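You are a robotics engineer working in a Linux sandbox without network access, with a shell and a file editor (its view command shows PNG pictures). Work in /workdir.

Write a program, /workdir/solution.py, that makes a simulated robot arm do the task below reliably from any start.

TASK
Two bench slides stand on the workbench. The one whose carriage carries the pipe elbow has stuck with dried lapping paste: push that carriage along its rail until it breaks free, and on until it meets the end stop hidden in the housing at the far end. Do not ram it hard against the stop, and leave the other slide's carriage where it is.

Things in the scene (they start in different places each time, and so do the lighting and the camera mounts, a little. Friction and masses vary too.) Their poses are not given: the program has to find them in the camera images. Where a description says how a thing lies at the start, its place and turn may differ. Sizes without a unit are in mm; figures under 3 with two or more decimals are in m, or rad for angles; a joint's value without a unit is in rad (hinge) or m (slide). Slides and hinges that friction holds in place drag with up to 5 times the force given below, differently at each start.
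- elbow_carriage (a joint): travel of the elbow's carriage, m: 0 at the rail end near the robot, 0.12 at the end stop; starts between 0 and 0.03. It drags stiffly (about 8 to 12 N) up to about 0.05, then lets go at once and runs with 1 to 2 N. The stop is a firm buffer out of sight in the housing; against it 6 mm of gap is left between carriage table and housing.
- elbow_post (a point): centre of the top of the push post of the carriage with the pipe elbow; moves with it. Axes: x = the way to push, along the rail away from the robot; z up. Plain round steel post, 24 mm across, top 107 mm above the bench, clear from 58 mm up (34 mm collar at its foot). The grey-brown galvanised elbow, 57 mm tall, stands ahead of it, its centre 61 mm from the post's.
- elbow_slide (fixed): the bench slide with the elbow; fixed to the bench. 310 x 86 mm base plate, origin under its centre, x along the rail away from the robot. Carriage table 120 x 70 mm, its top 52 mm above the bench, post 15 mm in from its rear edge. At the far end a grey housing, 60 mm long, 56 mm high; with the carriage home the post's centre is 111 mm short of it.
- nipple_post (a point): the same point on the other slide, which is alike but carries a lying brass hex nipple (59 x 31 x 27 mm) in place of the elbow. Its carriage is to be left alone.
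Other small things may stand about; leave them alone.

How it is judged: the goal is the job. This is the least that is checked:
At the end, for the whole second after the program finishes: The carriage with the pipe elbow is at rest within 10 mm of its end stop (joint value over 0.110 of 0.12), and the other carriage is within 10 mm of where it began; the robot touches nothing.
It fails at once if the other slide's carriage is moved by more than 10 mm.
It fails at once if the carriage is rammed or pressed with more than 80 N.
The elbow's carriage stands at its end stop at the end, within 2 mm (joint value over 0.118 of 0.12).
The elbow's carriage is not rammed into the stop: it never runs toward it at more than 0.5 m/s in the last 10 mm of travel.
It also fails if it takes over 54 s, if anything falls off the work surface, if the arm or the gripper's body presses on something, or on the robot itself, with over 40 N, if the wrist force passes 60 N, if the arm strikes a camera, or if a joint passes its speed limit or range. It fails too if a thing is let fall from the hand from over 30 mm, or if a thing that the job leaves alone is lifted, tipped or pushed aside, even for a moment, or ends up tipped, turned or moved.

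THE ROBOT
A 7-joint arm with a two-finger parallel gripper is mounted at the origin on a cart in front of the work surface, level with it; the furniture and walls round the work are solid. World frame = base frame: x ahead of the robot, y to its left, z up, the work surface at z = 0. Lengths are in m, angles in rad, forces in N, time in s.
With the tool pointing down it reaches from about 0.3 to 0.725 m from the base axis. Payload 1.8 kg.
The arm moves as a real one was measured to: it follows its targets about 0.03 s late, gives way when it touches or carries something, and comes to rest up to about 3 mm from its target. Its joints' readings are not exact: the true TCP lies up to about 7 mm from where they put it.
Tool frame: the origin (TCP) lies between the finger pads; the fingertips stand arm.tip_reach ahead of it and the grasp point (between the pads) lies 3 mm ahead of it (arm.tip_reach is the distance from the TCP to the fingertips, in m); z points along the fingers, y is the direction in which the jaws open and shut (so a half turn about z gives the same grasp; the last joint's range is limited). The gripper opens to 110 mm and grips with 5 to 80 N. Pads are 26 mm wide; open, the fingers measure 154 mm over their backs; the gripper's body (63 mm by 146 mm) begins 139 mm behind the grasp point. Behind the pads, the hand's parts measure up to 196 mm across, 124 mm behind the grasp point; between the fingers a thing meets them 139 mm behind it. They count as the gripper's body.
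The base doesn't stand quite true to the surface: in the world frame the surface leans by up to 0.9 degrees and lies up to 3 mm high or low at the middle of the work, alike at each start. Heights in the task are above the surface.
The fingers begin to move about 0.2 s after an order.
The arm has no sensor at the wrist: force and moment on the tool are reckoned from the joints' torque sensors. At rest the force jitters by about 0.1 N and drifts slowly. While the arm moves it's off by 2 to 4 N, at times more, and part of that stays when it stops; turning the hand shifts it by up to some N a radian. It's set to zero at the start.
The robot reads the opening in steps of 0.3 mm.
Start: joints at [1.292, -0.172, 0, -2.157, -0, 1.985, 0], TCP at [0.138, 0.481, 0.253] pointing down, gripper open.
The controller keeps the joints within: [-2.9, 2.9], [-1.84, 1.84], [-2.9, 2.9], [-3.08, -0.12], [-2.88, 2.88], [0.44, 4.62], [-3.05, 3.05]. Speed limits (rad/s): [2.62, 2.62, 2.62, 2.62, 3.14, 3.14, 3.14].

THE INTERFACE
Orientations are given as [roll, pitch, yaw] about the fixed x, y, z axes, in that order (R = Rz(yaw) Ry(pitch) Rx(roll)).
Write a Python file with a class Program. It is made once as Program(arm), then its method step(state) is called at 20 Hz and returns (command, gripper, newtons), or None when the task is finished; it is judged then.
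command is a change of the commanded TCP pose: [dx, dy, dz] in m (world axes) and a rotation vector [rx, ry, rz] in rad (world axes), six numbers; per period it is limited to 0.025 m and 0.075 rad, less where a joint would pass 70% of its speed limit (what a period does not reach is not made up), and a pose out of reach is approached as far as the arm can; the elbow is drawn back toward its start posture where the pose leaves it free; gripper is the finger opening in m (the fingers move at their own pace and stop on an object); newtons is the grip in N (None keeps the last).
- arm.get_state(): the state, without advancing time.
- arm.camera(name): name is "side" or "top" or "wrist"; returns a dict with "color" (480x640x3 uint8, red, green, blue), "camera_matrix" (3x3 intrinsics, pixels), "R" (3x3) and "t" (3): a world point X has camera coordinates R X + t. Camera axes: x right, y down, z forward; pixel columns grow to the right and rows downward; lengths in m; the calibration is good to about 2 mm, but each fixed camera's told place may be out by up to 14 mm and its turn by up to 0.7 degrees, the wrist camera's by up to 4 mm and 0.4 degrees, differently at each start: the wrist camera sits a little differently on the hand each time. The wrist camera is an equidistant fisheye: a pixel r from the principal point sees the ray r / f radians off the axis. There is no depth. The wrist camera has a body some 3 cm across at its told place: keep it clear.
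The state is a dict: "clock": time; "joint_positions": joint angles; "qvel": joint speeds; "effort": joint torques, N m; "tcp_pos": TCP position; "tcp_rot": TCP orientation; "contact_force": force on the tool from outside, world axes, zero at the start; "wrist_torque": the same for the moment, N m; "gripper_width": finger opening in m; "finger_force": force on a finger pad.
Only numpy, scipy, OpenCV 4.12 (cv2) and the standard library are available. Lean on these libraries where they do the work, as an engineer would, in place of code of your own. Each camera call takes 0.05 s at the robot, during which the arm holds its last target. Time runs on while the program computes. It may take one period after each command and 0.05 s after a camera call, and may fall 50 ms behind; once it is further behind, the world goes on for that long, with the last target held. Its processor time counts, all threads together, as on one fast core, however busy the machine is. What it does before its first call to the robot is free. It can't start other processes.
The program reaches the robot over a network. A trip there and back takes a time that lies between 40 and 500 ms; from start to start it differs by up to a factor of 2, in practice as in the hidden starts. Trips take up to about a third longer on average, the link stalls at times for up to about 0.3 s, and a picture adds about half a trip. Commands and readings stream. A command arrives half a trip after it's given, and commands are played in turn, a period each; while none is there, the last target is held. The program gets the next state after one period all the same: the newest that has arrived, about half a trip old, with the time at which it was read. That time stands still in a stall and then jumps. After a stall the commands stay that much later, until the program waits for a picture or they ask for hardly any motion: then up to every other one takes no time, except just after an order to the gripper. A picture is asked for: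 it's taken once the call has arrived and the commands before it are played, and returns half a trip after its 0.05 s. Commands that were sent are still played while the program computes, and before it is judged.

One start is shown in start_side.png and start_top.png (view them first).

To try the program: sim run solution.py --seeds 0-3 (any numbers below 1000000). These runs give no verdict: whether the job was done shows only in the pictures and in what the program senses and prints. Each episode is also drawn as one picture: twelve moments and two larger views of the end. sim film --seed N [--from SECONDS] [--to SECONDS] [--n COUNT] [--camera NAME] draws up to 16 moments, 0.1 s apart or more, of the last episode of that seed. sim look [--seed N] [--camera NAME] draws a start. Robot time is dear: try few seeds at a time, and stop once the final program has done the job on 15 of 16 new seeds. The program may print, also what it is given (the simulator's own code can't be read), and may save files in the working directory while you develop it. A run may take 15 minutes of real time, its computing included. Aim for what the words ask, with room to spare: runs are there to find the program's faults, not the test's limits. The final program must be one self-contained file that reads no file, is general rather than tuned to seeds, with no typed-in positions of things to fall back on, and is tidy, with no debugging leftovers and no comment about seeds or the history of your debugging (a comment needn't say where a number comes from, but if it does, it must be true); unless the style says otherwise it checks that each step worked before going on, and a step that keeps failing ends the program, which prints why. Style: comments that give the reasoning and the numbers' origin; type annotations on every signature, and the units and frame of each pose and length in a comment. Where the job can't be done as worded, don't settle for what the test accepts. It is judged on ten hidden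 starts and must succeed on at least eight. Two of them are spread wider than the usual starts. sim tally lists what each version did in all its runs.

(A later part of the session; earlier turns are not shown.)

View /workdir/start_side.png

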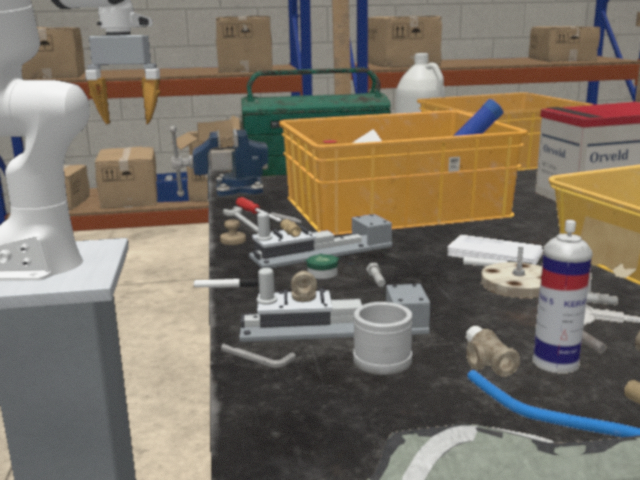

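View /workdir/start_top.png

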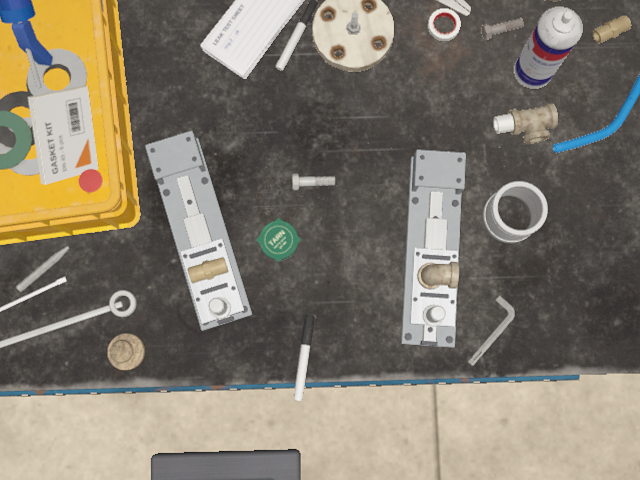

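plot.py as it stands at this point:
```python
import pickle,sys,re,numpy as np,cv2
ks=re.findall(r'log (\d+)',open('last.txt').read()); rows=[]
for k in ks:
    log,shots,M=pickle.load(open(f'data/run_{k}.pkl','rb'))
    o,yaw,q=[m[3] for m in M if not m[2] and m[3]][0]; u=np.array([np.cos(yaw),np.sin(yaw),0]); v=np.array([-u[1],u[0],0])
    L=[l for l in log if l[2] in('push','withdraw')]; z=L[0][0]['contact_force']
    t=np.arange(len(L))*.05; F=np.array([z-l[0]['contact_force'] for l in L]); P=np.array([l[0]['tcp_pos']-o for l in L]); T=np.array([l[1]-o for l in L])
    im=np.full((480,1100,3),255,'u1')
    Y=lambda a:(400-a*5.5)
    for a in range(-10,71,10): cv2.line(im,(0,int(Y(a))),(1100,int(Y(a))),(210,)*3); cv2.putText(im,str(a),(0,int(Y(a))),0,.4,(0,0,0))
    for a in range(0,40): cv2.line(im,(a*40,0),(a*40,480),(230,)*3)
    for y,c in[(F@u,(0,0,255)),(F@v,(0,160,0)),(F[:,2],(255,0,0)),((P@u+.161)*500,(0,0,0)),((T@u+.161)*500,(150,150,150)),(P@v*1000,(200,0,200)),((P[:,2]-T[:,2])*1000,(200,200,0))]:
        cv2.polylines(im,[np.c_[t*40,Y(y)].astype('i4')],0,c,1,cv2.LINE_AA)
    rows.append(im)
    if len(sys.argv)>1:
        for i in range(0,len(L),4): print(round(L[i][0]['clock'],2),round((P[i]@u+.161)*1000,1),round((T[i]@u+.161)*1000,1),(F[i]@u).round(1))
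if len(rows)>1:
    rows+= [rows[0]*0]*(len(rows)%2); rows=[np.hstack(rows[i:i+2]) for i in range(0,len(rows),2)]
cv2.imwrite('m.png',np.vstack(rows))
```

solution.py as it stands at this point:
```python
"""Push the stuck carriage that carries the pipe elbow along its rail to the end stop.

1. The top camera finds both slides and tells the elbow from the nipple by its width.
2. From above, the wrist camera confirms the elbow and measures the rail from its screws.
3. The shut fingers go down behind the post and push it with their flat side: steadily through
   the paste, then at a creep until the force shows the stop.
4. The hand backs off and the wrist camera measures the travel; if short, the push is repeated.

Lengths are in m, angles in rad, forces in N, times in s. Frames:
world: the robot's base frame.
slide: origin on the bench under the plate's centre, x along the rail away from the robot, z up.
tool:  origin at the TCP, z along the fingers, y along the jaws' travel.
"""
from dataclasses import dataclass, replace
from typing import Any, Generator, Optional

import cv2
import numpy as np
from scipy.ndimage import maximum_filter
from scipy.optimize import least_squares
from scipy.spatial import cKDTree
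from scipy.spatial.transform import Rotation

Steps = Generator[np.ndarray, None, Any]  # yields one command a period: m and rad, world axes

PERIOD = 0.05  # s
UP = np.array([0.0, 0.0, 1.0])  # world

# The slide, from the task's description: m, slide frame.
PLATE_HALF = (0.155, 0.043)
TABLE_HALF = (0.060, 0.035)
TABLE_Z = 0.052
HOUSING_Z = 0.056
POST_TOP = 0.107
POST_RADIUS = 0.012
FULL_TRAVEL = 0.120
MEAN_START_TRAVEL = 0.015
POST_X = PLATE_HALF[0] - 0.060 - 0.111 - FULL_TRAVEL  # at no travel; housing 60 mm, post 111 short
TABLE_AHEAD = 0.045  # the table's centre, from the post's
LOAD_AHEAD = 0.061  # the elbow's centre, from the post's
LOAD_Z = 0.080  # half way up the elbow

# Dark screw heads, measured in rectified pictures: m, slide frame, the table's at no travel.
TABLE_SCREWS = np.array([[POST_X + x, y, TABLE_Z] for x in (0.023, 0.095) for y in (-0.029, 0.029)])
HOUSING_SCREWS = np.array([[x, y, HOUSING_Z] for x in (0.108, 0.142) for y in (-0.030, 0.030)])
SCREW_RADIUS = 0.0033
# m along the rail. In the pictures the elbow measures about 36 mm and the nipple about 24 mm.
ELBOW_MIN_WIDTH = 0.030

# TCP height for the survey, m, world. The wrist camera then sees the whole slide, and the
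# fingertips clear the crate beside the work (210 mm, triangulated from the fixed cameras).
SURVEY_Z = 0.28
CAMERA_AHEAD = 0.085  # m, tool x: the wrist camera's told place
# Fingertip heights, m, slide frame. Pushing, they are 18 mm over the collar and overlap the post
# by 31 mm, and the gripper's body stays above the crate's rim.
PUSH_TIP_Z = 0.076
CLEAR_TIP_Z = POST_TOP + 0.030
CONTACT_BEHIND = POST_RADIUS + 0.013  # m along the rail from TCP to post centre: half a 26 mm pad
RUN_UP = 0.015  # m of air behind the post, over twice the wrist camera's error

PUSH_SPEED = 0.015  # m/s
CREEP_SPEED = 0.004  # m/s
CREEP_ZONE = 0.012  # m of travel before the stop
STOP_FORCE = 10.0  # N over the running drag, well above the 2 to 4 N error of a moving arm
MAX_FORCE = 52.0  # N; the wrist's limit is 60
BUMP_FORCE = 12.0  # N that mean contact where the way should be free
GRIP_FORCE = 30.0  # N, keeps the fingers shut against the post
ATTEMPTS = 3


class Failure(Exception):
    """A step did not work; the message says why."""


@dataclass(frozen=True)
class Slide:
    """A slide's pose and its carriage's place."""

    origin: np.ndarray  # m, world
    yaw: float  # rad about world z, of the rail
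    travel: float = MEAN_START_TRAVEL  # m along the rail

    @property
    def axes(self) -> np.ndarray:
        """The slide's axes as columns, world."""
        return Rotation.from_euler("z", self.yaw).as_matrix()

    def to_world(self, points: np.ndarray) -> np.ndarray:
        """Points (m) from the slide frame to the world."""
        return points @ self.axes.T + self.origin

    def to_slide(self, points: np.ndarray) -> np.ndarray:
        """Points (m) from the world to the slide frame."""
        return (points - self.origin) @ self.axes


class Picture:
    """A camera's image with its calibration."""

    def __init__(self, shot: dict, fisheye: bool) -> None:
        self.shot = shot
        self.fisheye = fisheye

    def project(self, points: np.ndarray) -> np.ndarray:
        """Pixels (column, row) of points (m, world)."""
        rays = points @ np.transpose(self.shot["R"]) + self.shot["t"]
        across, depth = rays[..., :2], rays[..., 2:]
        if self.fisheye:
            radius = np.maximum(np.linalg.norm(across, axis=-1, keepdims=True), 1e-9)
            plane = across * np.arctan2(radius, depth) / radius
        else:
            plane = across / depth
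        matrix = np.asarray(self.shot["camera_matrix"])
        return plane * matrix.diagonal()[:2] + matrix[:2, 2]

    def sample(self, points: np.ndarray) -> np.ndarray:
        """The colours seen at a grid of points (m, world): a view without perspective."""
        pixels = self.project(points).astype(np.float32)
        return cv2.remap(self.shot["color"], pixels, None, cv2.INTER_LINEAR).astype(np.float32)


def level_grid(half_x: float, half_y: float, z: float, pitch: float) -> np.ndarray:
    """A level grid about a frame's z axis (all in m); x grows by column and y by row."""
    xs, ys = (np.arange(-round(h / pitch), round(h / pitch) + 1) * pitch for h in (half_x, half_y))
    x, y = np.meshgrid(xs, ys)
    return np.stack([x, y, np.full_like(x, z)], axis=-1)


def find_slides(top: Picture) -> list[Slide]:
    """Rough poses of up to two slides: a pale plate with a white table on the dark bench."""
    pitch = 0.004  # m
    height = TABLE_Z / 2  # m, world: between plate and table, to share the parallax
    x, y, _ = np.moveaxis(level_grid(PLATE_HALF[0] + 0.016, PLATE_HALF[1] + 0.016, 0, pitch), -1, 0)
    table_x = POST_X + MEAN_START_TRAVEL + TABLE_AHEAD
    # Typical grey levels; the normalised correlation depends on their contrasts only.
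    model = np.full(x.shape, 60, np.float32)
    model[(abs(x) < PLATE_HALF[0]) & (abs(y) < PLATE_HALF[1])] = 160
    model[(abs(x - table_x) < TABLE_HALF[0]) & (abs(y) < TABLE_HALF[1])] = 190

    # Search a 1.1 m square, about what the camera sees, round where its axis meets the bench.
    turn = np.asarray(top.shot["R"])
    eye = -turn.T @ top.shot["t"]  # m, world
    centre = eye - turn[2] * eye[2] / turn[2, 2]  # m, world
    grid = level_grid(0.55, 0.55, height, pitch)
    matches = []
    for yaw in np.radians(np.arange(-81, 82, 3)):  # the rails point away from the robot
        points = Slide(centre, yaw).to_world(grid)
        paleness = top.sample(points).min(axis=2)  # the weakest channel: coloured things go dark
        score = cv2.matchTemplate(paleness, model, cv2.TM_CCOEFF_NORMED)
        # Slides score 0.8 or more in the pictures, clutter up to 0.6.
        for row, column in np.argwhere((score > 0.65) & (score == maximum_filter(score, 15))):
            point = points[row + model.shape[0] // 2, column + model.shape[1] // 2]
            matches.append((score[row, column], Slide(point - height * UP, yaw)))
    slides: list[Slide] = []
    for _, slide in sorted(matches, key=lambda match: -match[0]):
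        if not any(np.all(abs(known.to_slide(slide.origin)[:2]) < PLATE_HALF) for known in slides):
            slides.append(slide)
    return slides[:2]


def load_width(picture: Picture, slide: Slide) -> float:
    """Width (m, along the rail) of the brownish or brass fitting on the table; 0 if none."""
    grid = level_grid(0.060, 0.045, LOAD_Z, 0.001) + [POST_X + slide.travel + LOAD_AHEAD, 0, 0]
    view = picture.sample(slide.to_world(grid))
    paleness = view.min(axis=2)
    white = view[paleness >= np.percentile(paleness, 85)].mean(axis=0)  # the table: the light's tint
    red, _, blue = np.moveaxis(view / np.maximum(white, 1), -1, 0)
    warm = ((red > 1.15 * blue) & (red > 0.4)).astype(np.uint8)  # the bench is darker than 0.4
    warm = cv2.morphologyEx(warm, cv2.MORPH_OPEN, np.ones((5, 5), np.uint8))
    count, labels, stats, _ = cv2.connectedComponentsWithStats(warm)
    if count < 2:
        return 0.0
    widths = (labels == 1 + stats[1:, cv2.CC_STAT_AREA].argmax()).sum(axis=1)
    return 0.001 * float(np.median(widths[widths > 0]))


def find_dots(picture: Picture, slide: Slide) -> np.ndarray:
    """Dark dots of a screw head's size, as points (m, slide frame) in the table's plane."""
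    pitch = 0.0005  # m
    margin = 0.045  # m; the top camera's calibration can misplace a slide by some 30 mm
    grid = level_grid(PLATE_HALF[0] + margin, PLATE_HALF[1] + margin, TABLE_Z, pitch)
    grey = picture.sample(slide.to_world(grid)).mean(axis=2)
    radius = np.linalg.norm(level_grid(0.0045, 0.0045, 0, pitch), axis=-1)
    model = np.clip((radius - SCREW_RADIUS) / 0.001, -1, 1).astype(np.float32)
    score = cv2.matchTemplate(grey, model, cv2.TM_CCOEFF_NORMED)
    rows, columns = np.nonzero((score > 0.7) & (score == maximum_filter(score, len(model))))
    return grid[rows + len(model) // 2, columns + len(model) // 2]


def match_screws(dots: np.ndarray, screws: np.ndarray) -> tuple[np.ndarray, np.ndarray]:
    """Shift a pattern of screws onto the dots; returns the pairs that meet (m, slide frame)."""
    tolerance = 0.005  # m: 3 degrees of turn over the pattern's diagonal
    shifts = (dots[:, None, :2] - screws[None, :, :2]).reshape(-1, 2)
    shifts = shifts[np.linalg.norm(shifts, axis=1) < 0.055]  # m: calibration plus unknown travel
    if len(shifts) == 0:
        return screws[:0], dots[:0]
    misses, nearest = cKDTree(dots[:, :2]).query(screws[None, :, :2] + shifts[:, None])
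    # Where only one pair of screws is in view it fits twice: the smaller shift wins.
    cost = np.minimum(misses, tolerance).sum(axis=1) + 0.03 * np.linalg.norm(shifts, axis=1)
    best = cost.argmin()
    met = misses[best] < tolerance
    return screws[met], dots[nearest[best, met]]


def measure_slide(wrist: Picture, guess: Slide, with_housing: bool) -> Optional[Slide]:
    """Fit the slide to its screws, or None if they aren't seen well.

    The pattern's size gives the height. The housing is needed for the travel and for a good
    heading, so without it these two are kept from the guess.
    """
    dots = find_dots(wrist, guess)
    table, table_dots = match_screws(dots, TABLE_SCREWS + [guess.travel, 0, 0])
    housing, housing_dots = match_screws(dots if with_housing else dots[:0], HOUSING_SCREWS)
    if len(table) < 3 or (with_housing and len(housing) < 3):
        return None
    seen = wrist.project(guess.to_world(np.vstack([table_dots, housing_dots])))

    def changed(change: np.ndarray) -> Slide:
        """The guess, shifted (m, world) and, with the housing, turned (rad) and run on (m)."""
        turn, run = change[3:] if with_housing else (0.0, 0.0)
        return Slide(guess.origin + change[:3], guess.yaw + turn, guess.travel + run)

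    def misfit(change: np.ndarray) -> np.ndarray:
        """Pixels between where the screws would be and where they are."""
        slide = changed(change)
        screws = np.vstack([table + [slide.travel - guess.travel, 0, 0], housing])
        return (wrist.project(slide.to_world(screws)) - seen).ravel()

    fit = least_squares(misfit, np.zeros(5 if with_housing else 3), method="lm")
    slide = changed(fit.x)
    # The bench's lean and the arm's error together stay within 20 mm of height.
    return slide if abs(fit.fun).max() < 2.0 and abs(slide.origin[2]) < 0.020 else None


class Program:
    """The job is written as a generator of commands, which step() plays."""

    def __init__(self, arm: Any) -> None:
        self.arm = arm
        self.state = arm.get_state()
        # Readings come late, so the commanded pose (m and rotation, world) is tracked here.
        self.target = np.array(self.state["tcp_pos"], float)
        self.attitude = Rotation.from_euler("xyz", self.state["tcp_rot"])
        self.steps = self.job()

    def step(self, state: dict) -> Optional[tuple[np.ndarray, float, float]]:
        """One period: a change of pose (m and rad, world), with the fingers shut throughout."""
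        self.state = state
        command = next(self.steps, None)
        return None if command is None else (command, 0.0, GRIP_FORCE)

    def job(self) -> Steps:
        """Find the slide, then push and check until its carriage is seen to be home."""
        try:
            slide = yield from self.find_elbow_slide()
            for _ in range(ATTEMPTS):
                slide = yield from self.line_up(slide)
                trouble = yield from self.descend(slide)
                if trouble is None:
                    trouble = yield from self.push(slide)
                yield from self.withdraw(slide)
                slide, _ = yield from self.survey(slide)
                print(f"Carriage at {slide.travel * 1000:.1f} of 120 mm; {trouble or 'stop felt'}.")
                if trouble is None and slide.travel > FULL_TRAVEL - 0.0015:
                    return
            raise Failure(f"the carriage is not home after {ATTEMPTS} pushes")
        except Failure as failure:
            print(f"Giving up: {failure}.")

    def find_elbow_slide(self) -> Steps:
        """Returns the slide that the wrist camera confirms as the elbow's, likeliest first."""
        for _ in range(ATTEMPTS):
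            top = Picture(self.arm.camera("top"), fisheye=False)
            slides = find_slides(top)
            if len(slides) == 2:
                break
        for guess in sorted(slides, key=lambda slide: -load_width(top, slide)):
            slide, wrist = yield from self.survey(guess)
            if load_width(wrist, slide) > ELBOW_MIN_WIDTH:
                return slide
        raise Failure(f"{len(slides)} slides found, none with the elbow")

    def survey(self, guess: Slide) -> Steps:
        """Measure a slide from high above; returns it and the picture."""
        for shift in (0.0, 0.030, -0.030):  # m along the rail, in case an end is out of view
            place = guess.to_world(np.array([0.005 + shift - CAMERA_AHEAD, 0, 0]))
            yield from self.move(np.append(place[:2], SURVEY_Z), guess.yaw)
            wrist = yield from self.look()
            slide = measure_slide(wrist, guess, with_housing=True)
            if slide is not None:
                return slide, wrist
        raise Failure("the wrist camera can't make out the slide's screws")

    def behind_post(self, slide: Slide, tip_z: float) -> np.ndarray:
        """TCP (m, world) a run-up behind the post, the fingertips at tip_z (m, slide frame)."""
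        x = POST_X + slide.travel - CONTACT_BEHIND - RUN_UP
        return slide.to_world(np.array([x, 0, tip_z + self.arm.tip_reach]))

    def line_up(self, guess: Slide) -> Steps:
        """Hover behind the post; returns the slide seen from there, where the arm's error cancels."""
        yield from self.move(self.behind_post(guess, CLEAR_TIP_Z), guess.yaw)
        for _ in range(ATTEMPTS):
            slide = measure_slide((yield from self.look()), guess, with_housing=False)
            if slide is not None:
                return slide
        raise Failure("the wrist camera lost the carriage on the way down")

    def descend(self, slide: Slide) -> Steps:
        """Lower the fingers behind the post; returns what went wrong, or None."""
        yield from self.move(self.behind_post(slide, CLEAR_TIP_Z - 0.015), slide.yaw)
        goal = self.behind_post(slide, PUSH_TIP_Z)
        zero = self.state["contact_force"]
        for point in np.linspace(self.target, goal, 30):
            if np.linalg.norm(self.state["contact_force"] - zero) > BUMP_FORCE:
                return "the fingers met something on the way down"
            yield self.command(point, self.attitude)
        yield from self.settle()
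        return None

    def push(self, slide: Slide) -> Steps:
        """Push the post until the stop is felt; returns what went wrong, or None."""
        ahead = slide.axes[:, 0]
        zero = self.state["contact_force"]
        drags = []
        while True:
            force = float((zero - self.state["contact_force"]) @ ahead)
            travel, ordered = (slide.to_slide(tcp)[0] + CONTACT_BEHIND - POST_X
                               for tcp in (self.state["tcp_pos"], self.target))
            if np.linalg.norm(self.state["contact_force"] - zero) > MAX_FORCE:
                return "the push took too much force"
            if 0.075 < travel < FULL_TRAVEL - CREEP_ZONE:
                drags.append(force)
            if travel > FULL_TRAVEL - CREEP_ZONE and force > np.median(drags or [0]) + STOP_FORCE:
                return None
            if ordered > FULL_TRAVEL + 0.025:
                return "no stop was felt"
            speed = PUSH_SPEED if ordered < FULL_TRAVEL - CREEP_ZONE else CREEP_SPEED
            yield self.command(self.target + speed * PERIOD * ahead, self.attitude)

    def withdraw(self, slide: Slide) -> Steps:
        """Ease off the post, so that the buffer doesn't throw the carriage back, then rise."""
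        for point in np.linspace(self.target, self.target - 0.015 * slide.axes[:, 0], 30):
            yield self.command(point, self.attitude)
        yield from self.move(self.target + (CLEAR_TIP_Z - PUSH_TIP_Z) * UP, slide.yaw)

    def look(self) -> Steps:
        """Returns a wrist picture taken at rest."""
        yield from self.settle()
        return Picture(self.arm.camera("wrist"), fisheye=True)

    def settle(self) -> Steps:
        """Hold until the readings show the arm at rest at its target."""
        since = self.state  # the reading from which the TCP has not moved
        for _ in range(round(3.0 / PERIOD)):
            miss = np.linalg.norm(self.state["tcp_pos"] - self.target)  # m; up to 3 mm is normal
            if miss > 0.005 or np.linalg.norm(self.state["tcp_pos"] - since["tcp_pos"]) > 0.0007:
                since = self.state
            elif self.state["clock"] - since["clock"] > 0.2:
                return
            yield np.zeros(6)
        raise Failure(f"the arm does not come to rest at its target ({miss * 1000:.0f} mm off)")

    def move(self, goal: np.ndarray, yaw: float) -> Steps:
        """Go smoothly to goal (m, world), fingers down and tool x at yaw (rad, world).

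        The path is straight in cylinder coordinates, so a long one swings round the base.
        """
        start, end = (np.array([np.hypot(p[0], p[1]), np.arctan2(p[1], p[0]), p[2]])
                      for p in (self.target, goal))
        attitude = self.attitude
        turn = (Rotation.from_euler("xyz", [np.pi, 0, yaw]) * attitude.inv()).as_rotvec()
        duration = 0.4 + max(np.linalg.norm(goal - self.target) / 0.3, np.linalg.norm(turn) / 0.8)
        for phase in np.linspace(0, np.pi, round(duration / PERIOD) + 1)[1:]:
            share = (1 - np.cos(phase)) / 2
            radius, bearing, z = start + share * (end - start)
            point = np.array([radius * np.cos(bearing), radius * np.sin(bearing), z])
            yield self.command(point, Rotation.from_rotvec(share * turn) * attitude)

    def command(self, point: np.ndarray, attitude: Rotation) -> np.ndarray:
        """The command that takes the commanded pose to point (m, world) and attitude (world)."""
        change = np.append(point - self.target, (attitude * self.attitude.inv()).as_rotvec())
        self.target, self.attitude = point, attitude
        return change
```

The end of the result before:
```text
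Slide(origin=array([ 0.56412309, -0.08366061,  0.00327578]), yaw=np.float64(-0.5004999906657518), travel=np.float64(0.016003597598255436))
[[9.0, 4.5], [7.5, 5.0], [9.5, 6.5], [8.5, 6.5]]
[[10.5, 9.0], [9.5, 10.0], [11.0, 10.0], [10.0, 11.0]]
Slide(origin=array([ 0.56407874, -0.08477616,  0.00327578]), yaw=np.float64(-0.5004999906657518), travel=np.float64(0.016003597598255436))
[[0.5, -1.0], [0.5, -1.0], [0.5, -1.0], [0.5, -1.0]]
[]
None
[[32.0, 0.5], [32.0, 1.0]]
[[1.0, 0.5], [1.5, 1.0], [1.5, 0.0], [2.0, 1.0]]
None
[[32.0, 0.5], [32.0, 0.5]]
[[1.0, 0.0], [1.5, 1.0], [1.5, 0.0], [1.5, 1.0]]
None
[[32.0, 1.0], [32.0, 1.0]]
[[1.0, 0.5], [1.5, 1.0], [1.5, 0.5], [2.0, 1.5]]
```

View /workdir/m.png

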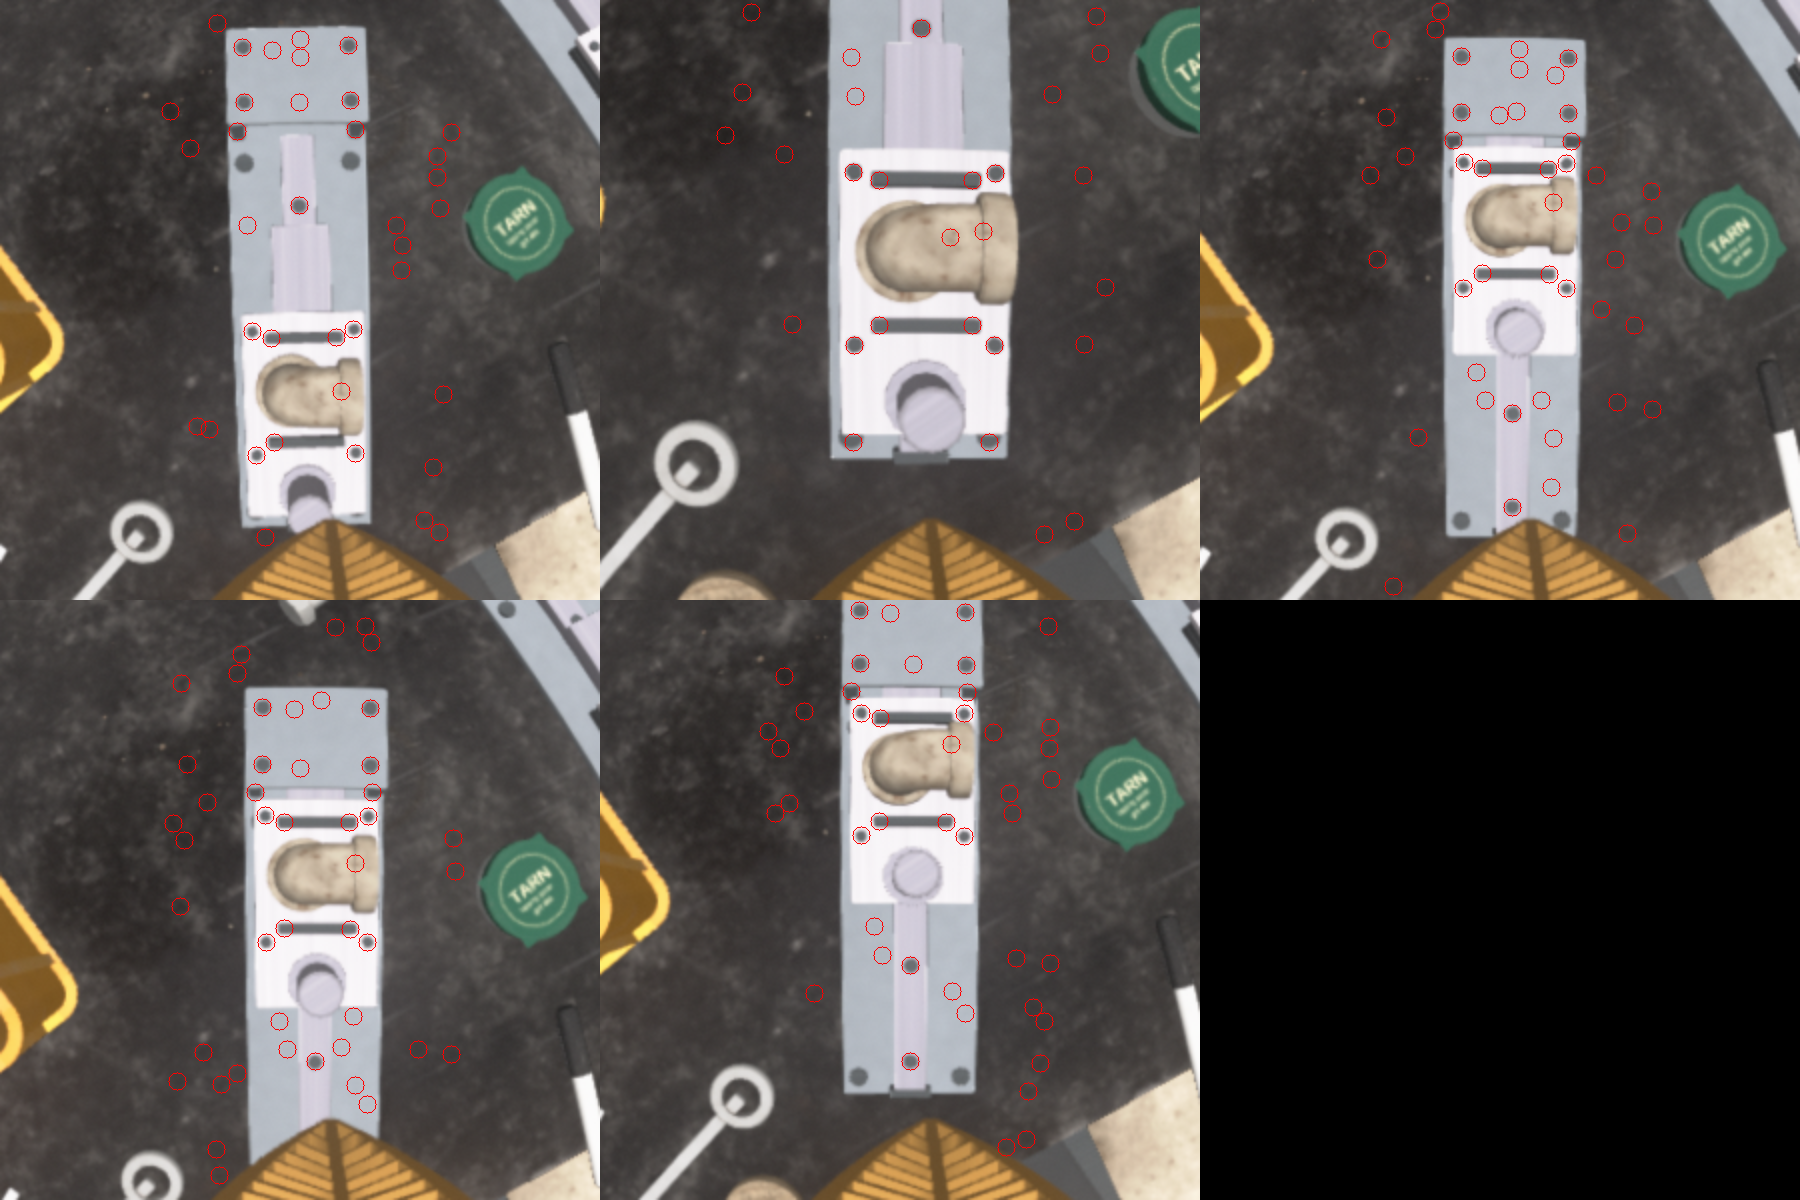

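```bash
cd /workdir; python3 - <<'E'
s=open('solution.py').read()
def between(a,b,new):
    global s
    i=s.index(a); j=s.index(b,i); s=s[:i]+new+s[j:]
between('PUSH_SPEED =','\n\nclass Failure','''# The arm was measured to give way by about 1 mm a newton, and a reading can be answered up to
# 1 s late. At the creep's speed the force therefore overshoots by no more than some 6 N.
PUSH_SPEED = 0.020  # m/s
CREEP_SPEED = 0.005  # m/s
STOP_ZONE = 0.012  # m of travel either side of the stop, twice the wrist camera's error
STOP_FORCE = 15.0  # N, over the worst running drag (5 x 2 N) plus a moving arm's 4 N of error
HIGH_FORCE = 30.0  # N; from here on the push only creeps, in case the carriage is jammed
MAX_FORCE = 52.0  # N; the overshoot must still fit under the wrist's limit of 60 N
BUMP_FORCE = 12.0  # N that mean contact where the way should be free: three times the error
GRIP_FORCE = 30.0  # N, keeps the fingers shut against the post
HOME_TOLERANCE = 0.0012  # m of travel, about a pixel in the survey; the job allows 2 mm
ATTEMPTS = 3
LAST_START = 38.0  # s; a repeated push takes some 15 s, and the job must end by 54 s
''')
s=s.replace('''    rows, columns = np.nonzero((score > 0.7) & (score == maximum_filter(score, len(model))))
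    return grid[rows + len(model) // 2, columns + len(model) // 2]
''','''    score = np.pad(score, len(model) // 2)
    # The correlation ignores contrast, so faint stains are sorted out by their depth in grey levels.
    depth = cv2.morphologyEx(grey, cv2.MORPH_BLACKHAT, np.ones(model.shape, np.uint8))
    return grid[(score > 0.7) & (depth > 15) & (score == maximum_filter(score, len(model)))]
''')
s=s.replace('''    # Where only one pair of screws is in view it fits twice: the smaller shift wins.
    cost = np.minimum(misses, tolerance).sum(axis=1) + 0.03 * np.linalg.norm(shifts, axis=1)
    best = cost.argmin()
''','''    best = np.minimum(misses, tolerance).sum(axis=1).argmin()
''')
s=s.replace('''

class Program:''','''

def finger_offset(wrist: Picture, state: dict) -> Optional[float]:
    """Where the shut fingers appear (m, tool y), or None if they aren't seen well.

    They are truly at 0, so this is the sideways error that the camera's mount gives the post too.
    """
    # Lines across the fingers' leading side, 30 to 50 mm from their tips: m, tool frame.
    y, z = np.meshgrid(np.arange(-0.035, 0.035, 0.00025), np.arange(-0.028, -0.008, 0.001))
    points = np.stack([np.full_like(y, PAD_HALF_WIDTH), y, z], axis=-1)
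    axes = Rotation.from_euler("xyz", state["tcp_rot"]).as_matrix()
    red, _, blue = np.moveaxis(wrist.sample(points @ axes.T + state["tcp_pos"]), -1, 0)
    orange = red > 1.5 * blue + 10
    middles = [y[0, line][[0, -1]].mean() for line in orange if line.any()]
    # The mount's 4 mm and 0.4 degrees, with 2 mm of calibration, stay under 8 mm.
    if len(middles) < len(orange) or abs(np.median(middles)) > 0.008:
        return None
    return float(np.median(middles))


class Program:''')
s=s.replace('''CONTACT_BEHIND = POST_RADIUS + 0.013  # m along the rail from TCP to post centre: half a 26 mm pad''','''PAD_HALF_WIDTH = 0.013  # m, tool x
CONTACT_BEHIND = POST_RADIUS + PAD_HALF_WIDTH  # m along the rail, from the TCP to the post's centre''')
between('            for _ in range(ATTEMPTS):\n                slide = yield from self.line_up','        except Failure','''            for _ in range(ATTEMPTS):
                if self.state["clock"] > LAST_START:
                    raise Failure("the carriage is not home and no time is left for another push")
                slide = yield from self.line_up(slide)
                trouble = (yield from self.descend(slide)) or (yield from self.push(slide))
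                reached = max(slide.travel, self.pushed_to(slide))  # m along the rail
                yield from self.withdraw(slide)
                slide, _ = yield from self.survey(replace(slide, travel=reached))
                print(f"Carriage at {slide.travel * 1000:.1f} of 120 mm; {trouble or 'stop felt'}.")
                if slide.travel > FULL_TRAVEL - HOME_TOLERANCE:
                    return
            raise Failure(f"the carriage is not home after {ATTEMPTS} pushes")
''')
between('            slide = measure_slide((yield from self.look())','    def descend','''            wrist = yield from self.look()
            slide = measure_slide(wrist, guess, with_housing=False)
            offset = finger_offset(wrist, self.state)
            if slide is not None and offset is not None:
                # With the fingers down, tool y is the slide's -y: adding the offset removes it.
                return replace(slide, origin=slide.origin + offset * slide.axes[:, 1])
        raise Failure("the wrist camera can't make out the carriage and the fingers together")

''')
between('    def push(','        yield from self.move(self.target + (CLEAR','''    def pushed_to(self, slide: Slide) -> float:
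        """The travel (m along the rail) at which the post would touch the fingers as last read."""
        return float(slide.to_slide(self.state["tcp_pos"])[0] + CONTACT_BEHIND - POST_X)

    def push(self, slide: Slide) -> Steps:
        """Push the post until the stop is felt; returns what went wrong, or None.

        The paste may drag harder than STOP_FORCE, but it ends far short of the stop's zone.
        """
        ahead = slide.axes[:, 0]  # world
        zero = self.state["contact_force"]
        while True:
            force = zero - self.state["contact_force"]  # N, world, on the post
            to_go = FULL_TRAVEL - self.pushed_to(slide)  # m along the rail
            lag = (self.target - self.state["tcp_pos"]) @ slide.axes  # m, slide axes
            if to_go < STOP_ZONE and force @ ahead > STOP_FORCE:
                return None
            if np.linalg.norm(force) > MAX_FORCE:
                return "the push took too much force"
            if to_go < -STOP_ZONE or abs(lag[1]) > POST_RADIUS:
                return "the fingers slipped past the post"
            if lag[0] > 0.080:  # more than the arm gives way under MAX_FORCE
                return "the arm does not follow"
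            careful = to_go < STOP_ZONE or np.linalg.norm(force) > HIGH_FORCE
            speed = CREEP_SPEED if careful else PUSH_SPEED
            yield self.command(self.target + speed * PERIOD * ahead, self.attitude)

    def withdraw(self, slide: Slide) -> Steps:
        """Ease off the post, so that the buffer doesn't throw the carriage back, then rise."""
        ahead = slide.axes[:, 0]  # world
        # m along the rail: what the arm has given way comes first, then air.
        back = max((self.target - self.state["tcp_pos"]) @ ahead, 0.0) + 0.010
        periods = round(back / PUSH_SPEED / PERIOD)
        for point in np.linspace(self.target, self.target - back * ahead, periods):
            yield self.command(point, self.attitude)
''')
open('solution.py','w').write(s)
w=open('wrap.txt').read()
w=w.replace("class Program(_P)","""_fo=finger_offset
def finger_offset(p,s):
    r=_fo(p,s); print('  finger',r); return r
class Program(_P)""")
open('wrap.txt','w').write(w)
E
python3 -c "
from solution import *
import pickle
log,shots,M=pickle.load(open('data/run_107059367.pkl','rb'))
for n,c,st in shots[1:]: print(finger_offset(Picture(c,True),st))
for c,g,h,r in M[2:]: print(measure_slide(Picture(c,True),Slide(g[0],g[1],.12),True))
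"
cat solution.py wrap.txt > dev.py; sim run dev.py --seeds 1-3 | tee last.txt; rm m.png; python3 plot.py
```

View /workdir/m.png

```text
0.0007500000000000284
0.0003750000000000281
0.0003750000000000281
0.0006250000000000283
0.0003750000000000281
Slide(origin=array([ 0.56454508, -0.08397578,  0.0043611 ]), yaw=np.float64(-0.5025363372551457), travel=np.float64(0.12000105082340393))
Slide(origin=array([ 0.56456424, -0.08433952,  0.00461258]), yaw=np.float64(-0.5009795184135837), travel=np.float64(0.11988124095510007))
Slide(origin=array([ 0.56446891, -0.08378023,  0.0037857 ]), yaw=np.float64(-0.5013773553017881), travel=np.float64(0.1200546449599816))
seed 1: ran (26.58 s, 0.48 s of it while the program computed)
  peaks (forces smoothed over 0.04 s; joint_speed as a share of its limit): {'wrist_N': 17.15, 'joint_speed': 0.34}
  printed:
      width 0.036  width 0.025  meas (array([ 0.5899, -0.3407,  0.0066]), -0.1609, 0.0002)
      width 0.036  meas (array([ 0.5894, -0.3422,  0.0066]), -0.1609, 0.0002)
      finger -0.0024999999999999745
      meas (array([ 0.5891, -0.3409,  0.0087]), -0.1609, 0.1201)
    Carriage at 120.1 of 120 mm; stop felt.
      log 114296133
seed 2: ran (25.47 s, 0.41 s of it while the program computed)
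  peaks (forces smoothed over 0.04 s; joint_speed as a share of its limit): {'wrist_N': 18.34, 'joint_speed': 0.4}
  printed:
      width 0.025  width 0.039  meas (array([ 0.6693, -0.0484,  0.0088]), 0.1786, 0.02)
      width 0.037  meas (array([ 0.6685, -0.05  ,  0.0088]), 0.1786, 0.02)
      finger 0.0005000000000000282
      meas (array([ 0.6692, -0.0489,  0.009 ]), 0.1802, 0.1201)
    Carriage at 120.1 of 120 mm; stop felt.
      log 112776514
seed 3: ran (28.25 s, 0.69 s of it while the program computed)
  peaks (forces smoothed over 0.04 s; joint_speed as a share of its limit): {'wrist_N': 17.87, 'joint_speed': 0.36}
  printed:
      width 0.024  width 0.036  meas (array([ 0.647 , -0.2948,  0.0097]), 0.2841, 0.003)
      width 0.037  meas (array([ 0.6464, -0.2965,  0.0097]), 0.2841, 0.003)
      finger 0.00012500000000002787
      meas (array([ 0.6465, -0.2948,  0.0097]), 0.283, 0.1199)
    Carriage at 119.9 of 120 mm; stop felt.
      log 117234560
seed 1 drawn, picture: /workdir/pics/film_12_1.png
seed 2 drawn, picture: /workdir/pics/film_12_2.png
seed 3 drawn, picture: /workdir/pics/film_12_3.png
3 run
```

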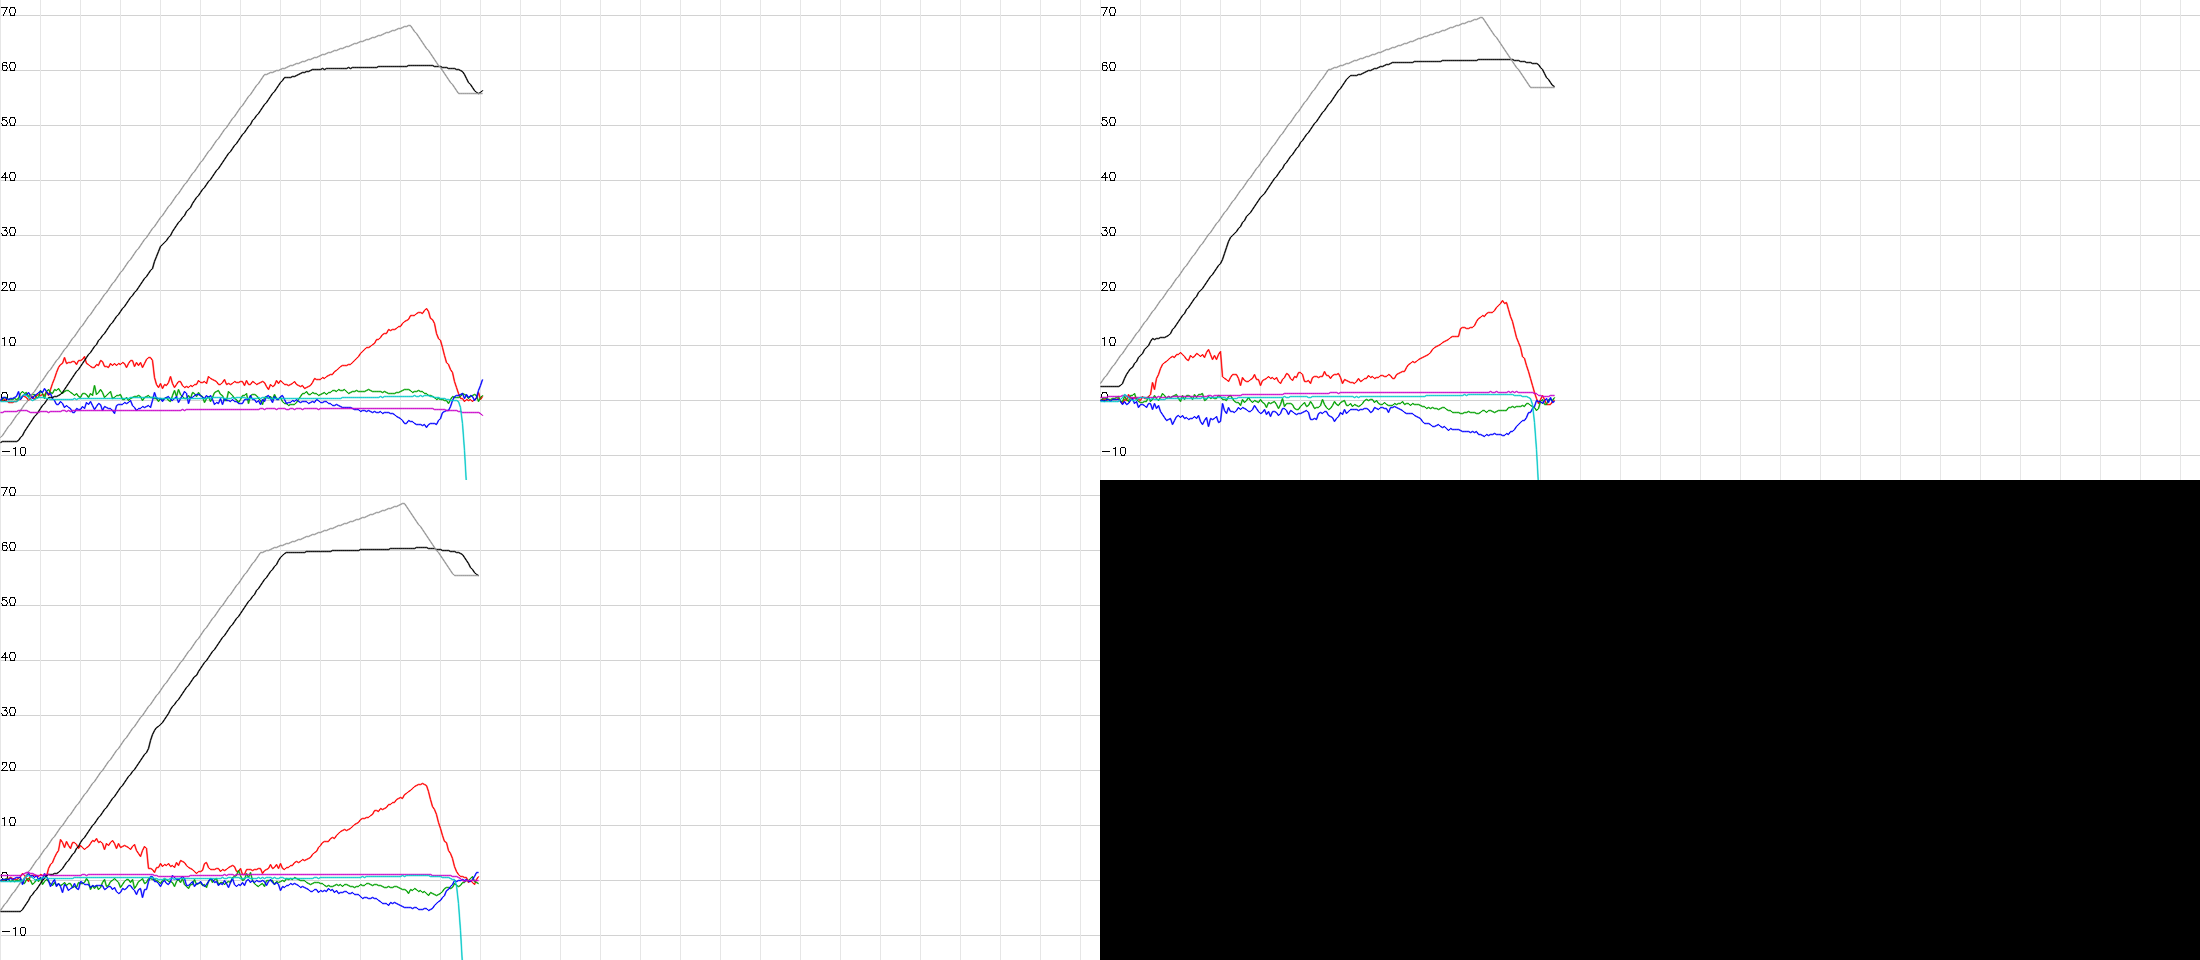

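```bash
cd /workdir; python3 -c "
from solution import *
import pickle,glob
from scipy.ndimage import gaussian_filter1d as gf
rows=[]
for f in sorted(glob.glob('data/run*')):
  log,shots,M=pickle.load(open(f,'rb')); r=[]
  for n,c,st in shots[1:4]:
    y,z=np.meshgrid(np.arange(-.04,.04,.0002),np.arange(-.07,.025,.0002)); A=Rotation.from_euler('xyz',st['tcp_rot']).as_matrix()
    im=Picture(c,True).sample(np.stack([y*0+.013,y,z],-1)@A.T+st['tcp_pos']); r.append(im)
    p=gf(im[(z[:,0]>-.05)&(z[:,0]<-.02),:,0].mean(0),7); m=abs(y[0])<.008
    print(round(finger_offset(Picture(c,True),st),4),y[0][m][p[m].argmin()].round(4),p[m].min().round(),p[m].max().round())
  rows.append(np.vstack(r[:2]))
cv2.imwrite('m.png',np.hstack(rows)[...,::-1].astype('u1'))"
```

View /workdir/m.png

View /workdir/pics/film_12_2.png

```text
0.0008 0.0006 125.0 196.0
0.0004 0.0004 118.0 188.0
0.0004 0.0002 124.0 195.0
0.0009 0.0016 116.0 204.0
0.0005 0.0016 116.0 205.0
0.0004 0.0014 118.0 207.0
-0.0026 -0.003 144.0 200.0
-0.0025 -0.0028 140.0 195.0
-0.0027 -0.003 144.0 199.0
0.0 0.0002 119.0 179.0
0.0001 0.0002 115.0 175.0
0.0003 0.0004 118.0 177.0
```

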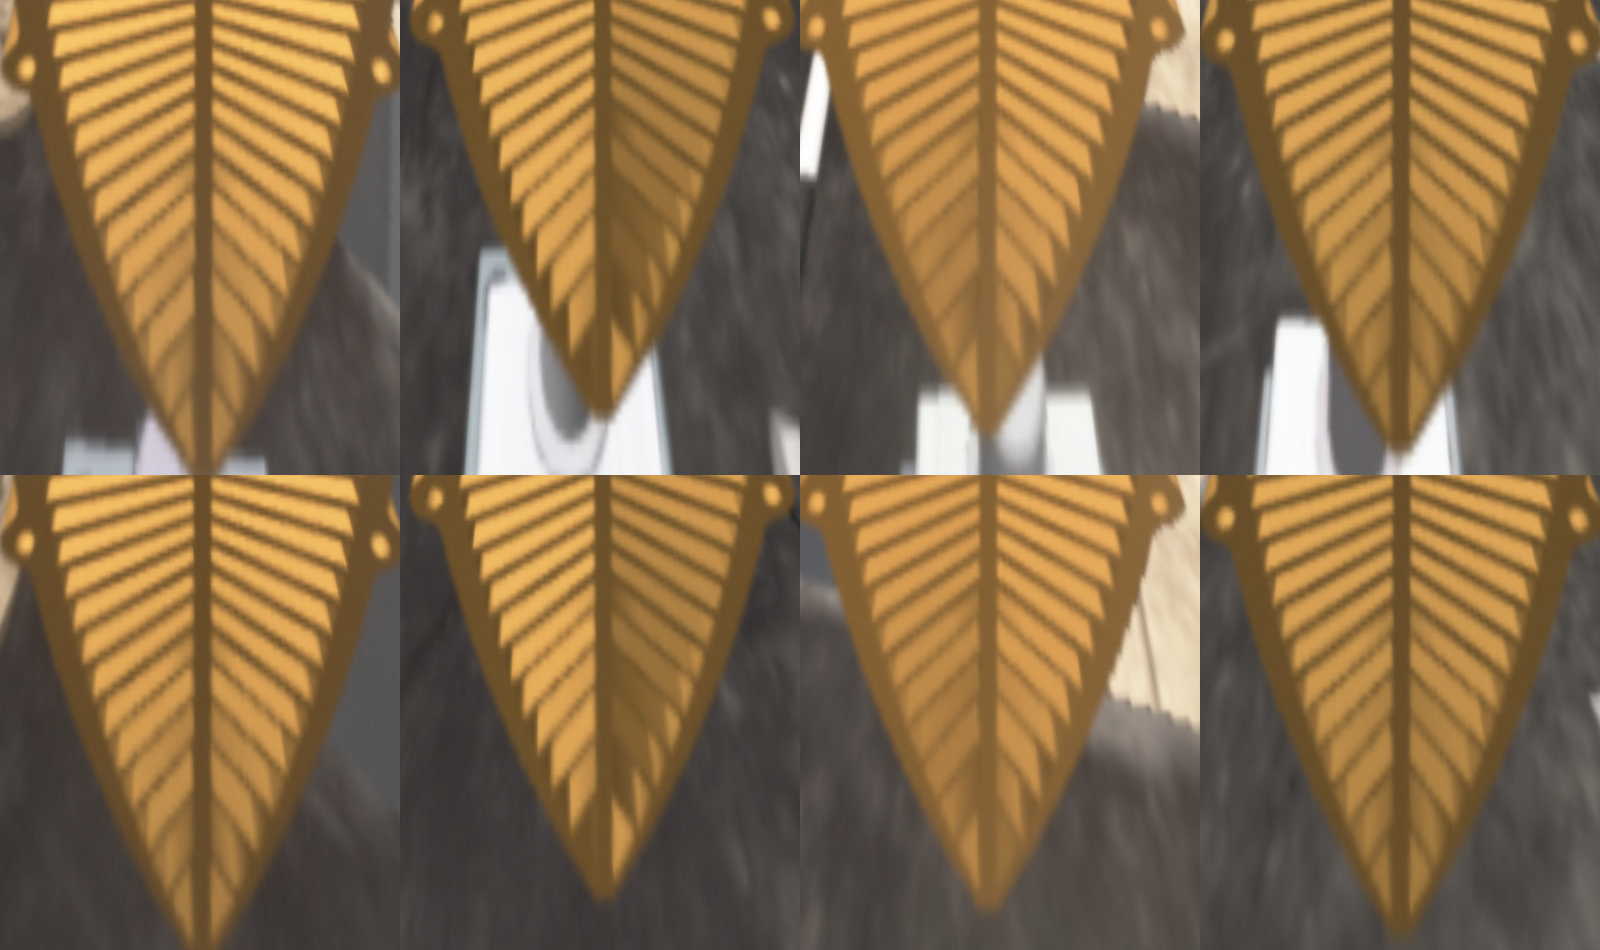

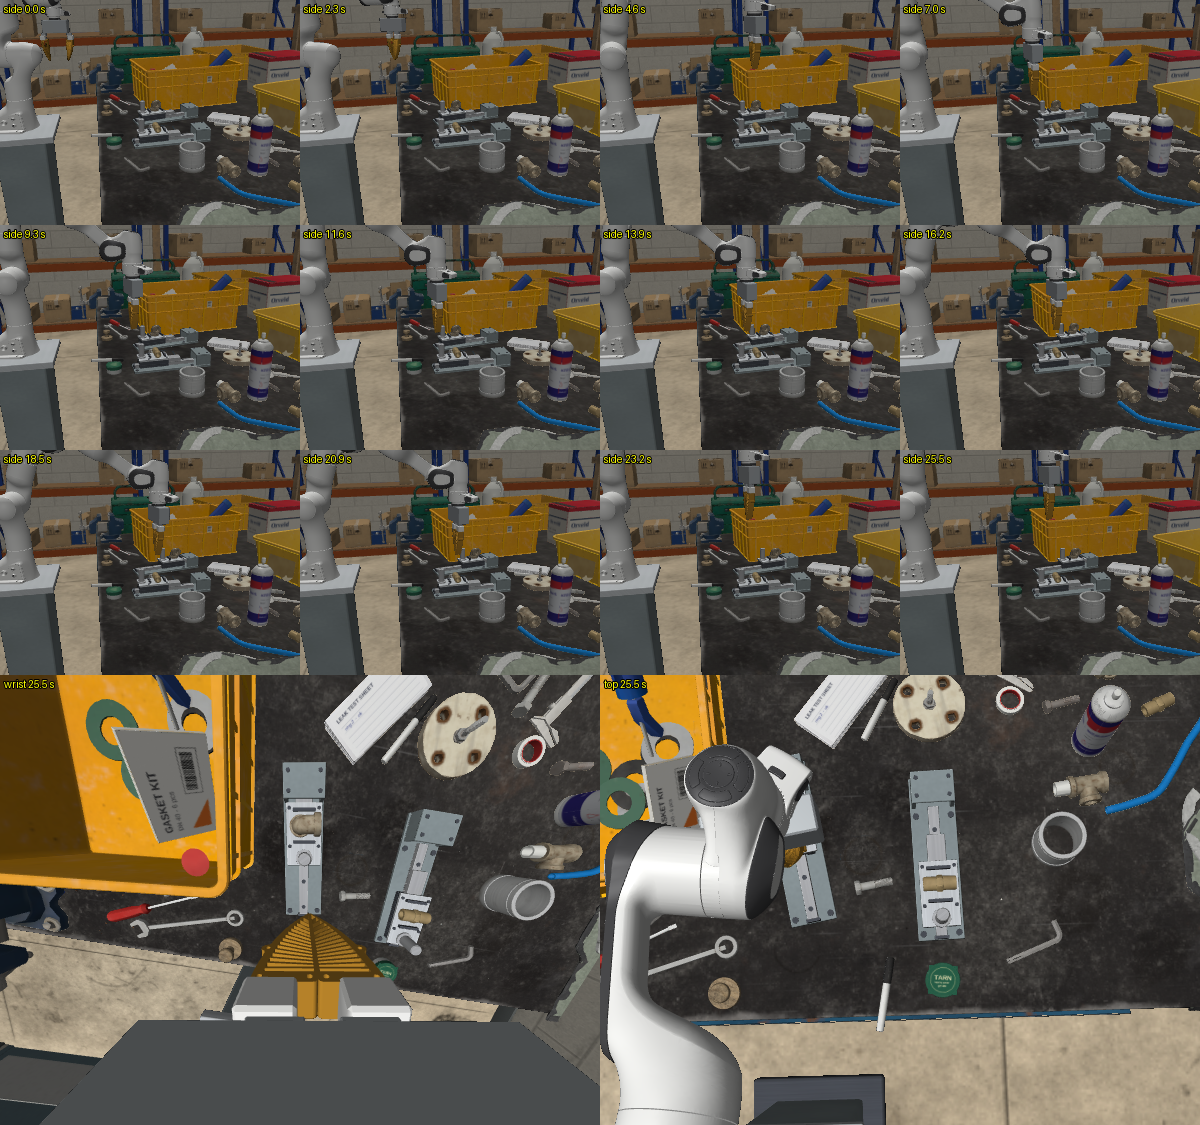

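```bash
cd /workdir; python3 - <<'E'
s=open('solution.py').read()
def between(a,b,new):
    global s
    i=s.index(a); j=s.index(b,i); s=s[:i]+new+s[j:]
def rep(a,b):
    global s
    assert a in s,a; s=s.replace(a,b)
between('def finger_offset','\n\nclass Program','''def finger_offset(wrist: Picture, state: dict) -> float:
    """Where the dark seam between the shut fingers appears (m, tool y).

    It is truly at 0, so this is the sideways error that the camera's mount gives the post too.
    """
    # A patch on the fingers' leading side (m, tool frame), high up, where they fill all of it.
    # It is as wide as the error that the mount's 4 mm and 0.4 degrees can make, with some to spare.
    y, z = np.meshgrid(np.linspace(-0.008, 0.008, 65), np.linspace(-0.065, -0.040, 50))
    points = np.stack([np.full_like(y, PAD_HALF_WIDTH), y, z], axis=-1)
    axes = Rotation.from_euler("xyz", state["tcp_rot"]).as_matrix()
    brightness = wrist.sample(points @ axes.T + state["tcp_pos"]).mean(axis=(0, 2))
    return float(y[0, uniform_filter1d(brightness, 15).argmin()])  # 15 samples span the seam
''')
rep('import maximum_filter','import maximum_filter, uniform_filter1d')
rep('''            offset = finger_offset(wrist, self.state)
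            if slide is not None and offset is not None:
''','''            if slide is not None:
                offset = finger_offset(wrist, self.state)
''')
rep("can't make out the carriage and the fingers together","can't make out the carriage from close by")
rep('''    # The bench's lean and the arm's error together stay within 20 mm of height.
    return slide if abs(fit.fun).max() < 2.0 and abs(slide.origin[2]) < 0.020''','''    # The bench's lean and the errors of arm and camera together stay within 25 mm of height.
    return slide if abs(fit.fun).max() < 2.0 and abs(slide.origin[2]) < 0.025''')
rep('''            careful = to_go < STOP_ZONE or''','''            # The creep starts by the commanded place, since the readings come late.
            careful = to_go - lag[0] < STOP_ZONE or''')
rep('''            if lag[0] > 0.080:  # more''','''            if lag[0] > 0.080:  # m, more''')
rep('''        for shift in (0.0, 0.030, -0.030):  # m along the rail, in case an end is out of view
            place = guess.to_world(np.array([0.005 + shift - CAMERA_AHEAD, 0, 0]))
''','''        # The camera's x (m, slide frame): over the middle, then shifted if an end is out of view.
        for camera_x in (0.005, 0.035, -0.025):
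            place = guess.to_world(np.array([camera_x - CAMERA_AHEAD, 0, 0]))  # m, world
''')
rep('''        yield from self.move(self.behind_post(slide, CLEAR_TIP_Z - 0.015), slide.yaw)
        goal = self.behind_post(slide, PUSH_TIP_Z)
''','''        # The last sideways correction ends 15 mm over the post; the rest is straight down in 1.5 s.
        yield from self.move(self.behind_post(slide, POST_TOP + 0.015), slide.yaw)
        goal = self.behind_post(slide, PUSH_TIP_Z)  # m, world
''')
rep("goal, 30):","goal, round(1.5 / PERIOD)):")
rep('''        duration = 0.4''','''        # Means of 0.3 m/s and 0.8 rad/s keep the peaks under a period's 0.025 m and 0.075 rad.
        duration = 0.4''')
rep('''max(np.linalg.norm(goal - self.target) / 0.3, np''','''max(length / 0.3, np''')
rep('''        # Means of 0.3''','''        length = np.linalg.norm((end - start) * [1, max(start[0], end[0]), 1])  # m, at most
        # Means of 0.3''')
open('solution.py','w').write(s)
E
python3 -c "
from solution import *
import pickle,glob
rng=np.random.default_rng(0)
def mod(c,g): return dict(c,color=np.clip(c['color']*np.array(g)+rng.normal(0,3,c['color'].shape),0,255).astype('u1'))
for g in [(.5,.5,.5),(1.35,1.35,1.35),(1.1,1,.85),(.85,1,1.12)]:
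  print(g)
  print([[round(load_width(p,s)*1000) for s in find_slides(p)] for p in [Picture(mod(pickle.load(open(f,'rb'))['top'],g),False) for f in sorted(glob.glob('data/start*'))]])
  o=[]
  for f in sorted(glob.glob('data/run*'))[1:]:
    for c,gs,h,r in pickle.load(open(f,'rb'))[2]:
      p=Picture(mod(c,g),True); s=measure_slide(p,Slide(*gs),h); o.append(s and (round(float(s.travel)*1000,1),round(load_width(p,s)*1000)))
  print(o)
"
cat solution.py wrap.txt > dev.py; cat >> dev.py <<'E'
    n=0
    def push(s,slide):
        s.n+=1
        g=_P.push(s,slide)
        if s.n>1: return (yield from g)
        while s.pushed_to(slide)<0.09: yield next(g)
        return 'forced early stop'
E
sim run dev.py --seeds 5
```

```text
(0.5, 0.5, 0.5)
[[26, 24], [24, 29], [22, 24], [25, 34], [34, 25], [24, 30]]
[(20.2, 37), (20.0, 32), (120.1, 32), (0.9, 32), (0.2, 30), (120.0, 29), (3.0, 32), (3.0, 32), (119.9, 33)]
(1.35, 1.35, 1.35)
[[33, 24], [24, 24], [21, 24], [25, 19], [29, 25], [24, 19]]
[(20.0, 16), (20.0, 14), (120.1, 15), (0.2, 20), (0.2, 16), (120.0, 16), (2.8, 20), (3.0, 18), (119.9, 16)]
(1.1, 1, 0.85)
[[35, 24], [25, 37], [27, 24], [25, 39], [36, 25], [24, 37]]
[(20.0, 38), (20.0, 35), (120.1, 36), (0.5, 36), (0.2, 35), (120.1, 36), (3.0, 38), (3.0, 35), (119.9, 36)]
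(0.85, 1, 1.12)
[[34, 25], [24, 37], [28, 24], [25, 39], [36, 25], [24, 7]]
[(20.0, 11), (20.0, 8), (120.1, 9), (0.5, 18), (0.2, 13), (120.1, 15), (2.8, 9), (3.0, 7), (119.9, 6)]
seed 5: ran (39.1 s, 0.41 s of it while the program computed)
  peaks (forces smoothed over 0.04 s; joint_speed as a share of its limit): {'wrist_N': 19.48, 'joint_speed': 0.32}
  printed:
      width 0.024  width 0.037  meas (array([ 0.5518, -0.4111,  0.0058]), -0.3429, 0.03)
      width 0.036  meas (array([ 0.5506, -0.4123,  0.0045]), -0.3429, 0.03)
      finger 0.0017499999999999998
      meas (array([ 0.5517, -0.4113,  0.0053]), -0.3421, 0.1061)
    Carriage at 106.1 of 120 mm; forced early stop.
      meas (array([ 0.5509, -0.4118,  0.0053]), -0.3421, 0.1061)
      finger 0.0017499999999999998
      meas (array([ 0.5514, -0.4112,  0.0063]), -0.3414, 0.1201)
    Carriage at 120.1 of 120 mm; stop felt.
      log 109070512
seed 5 drawn, picture: /workdir/pics/film_13_5.png
1 run
```

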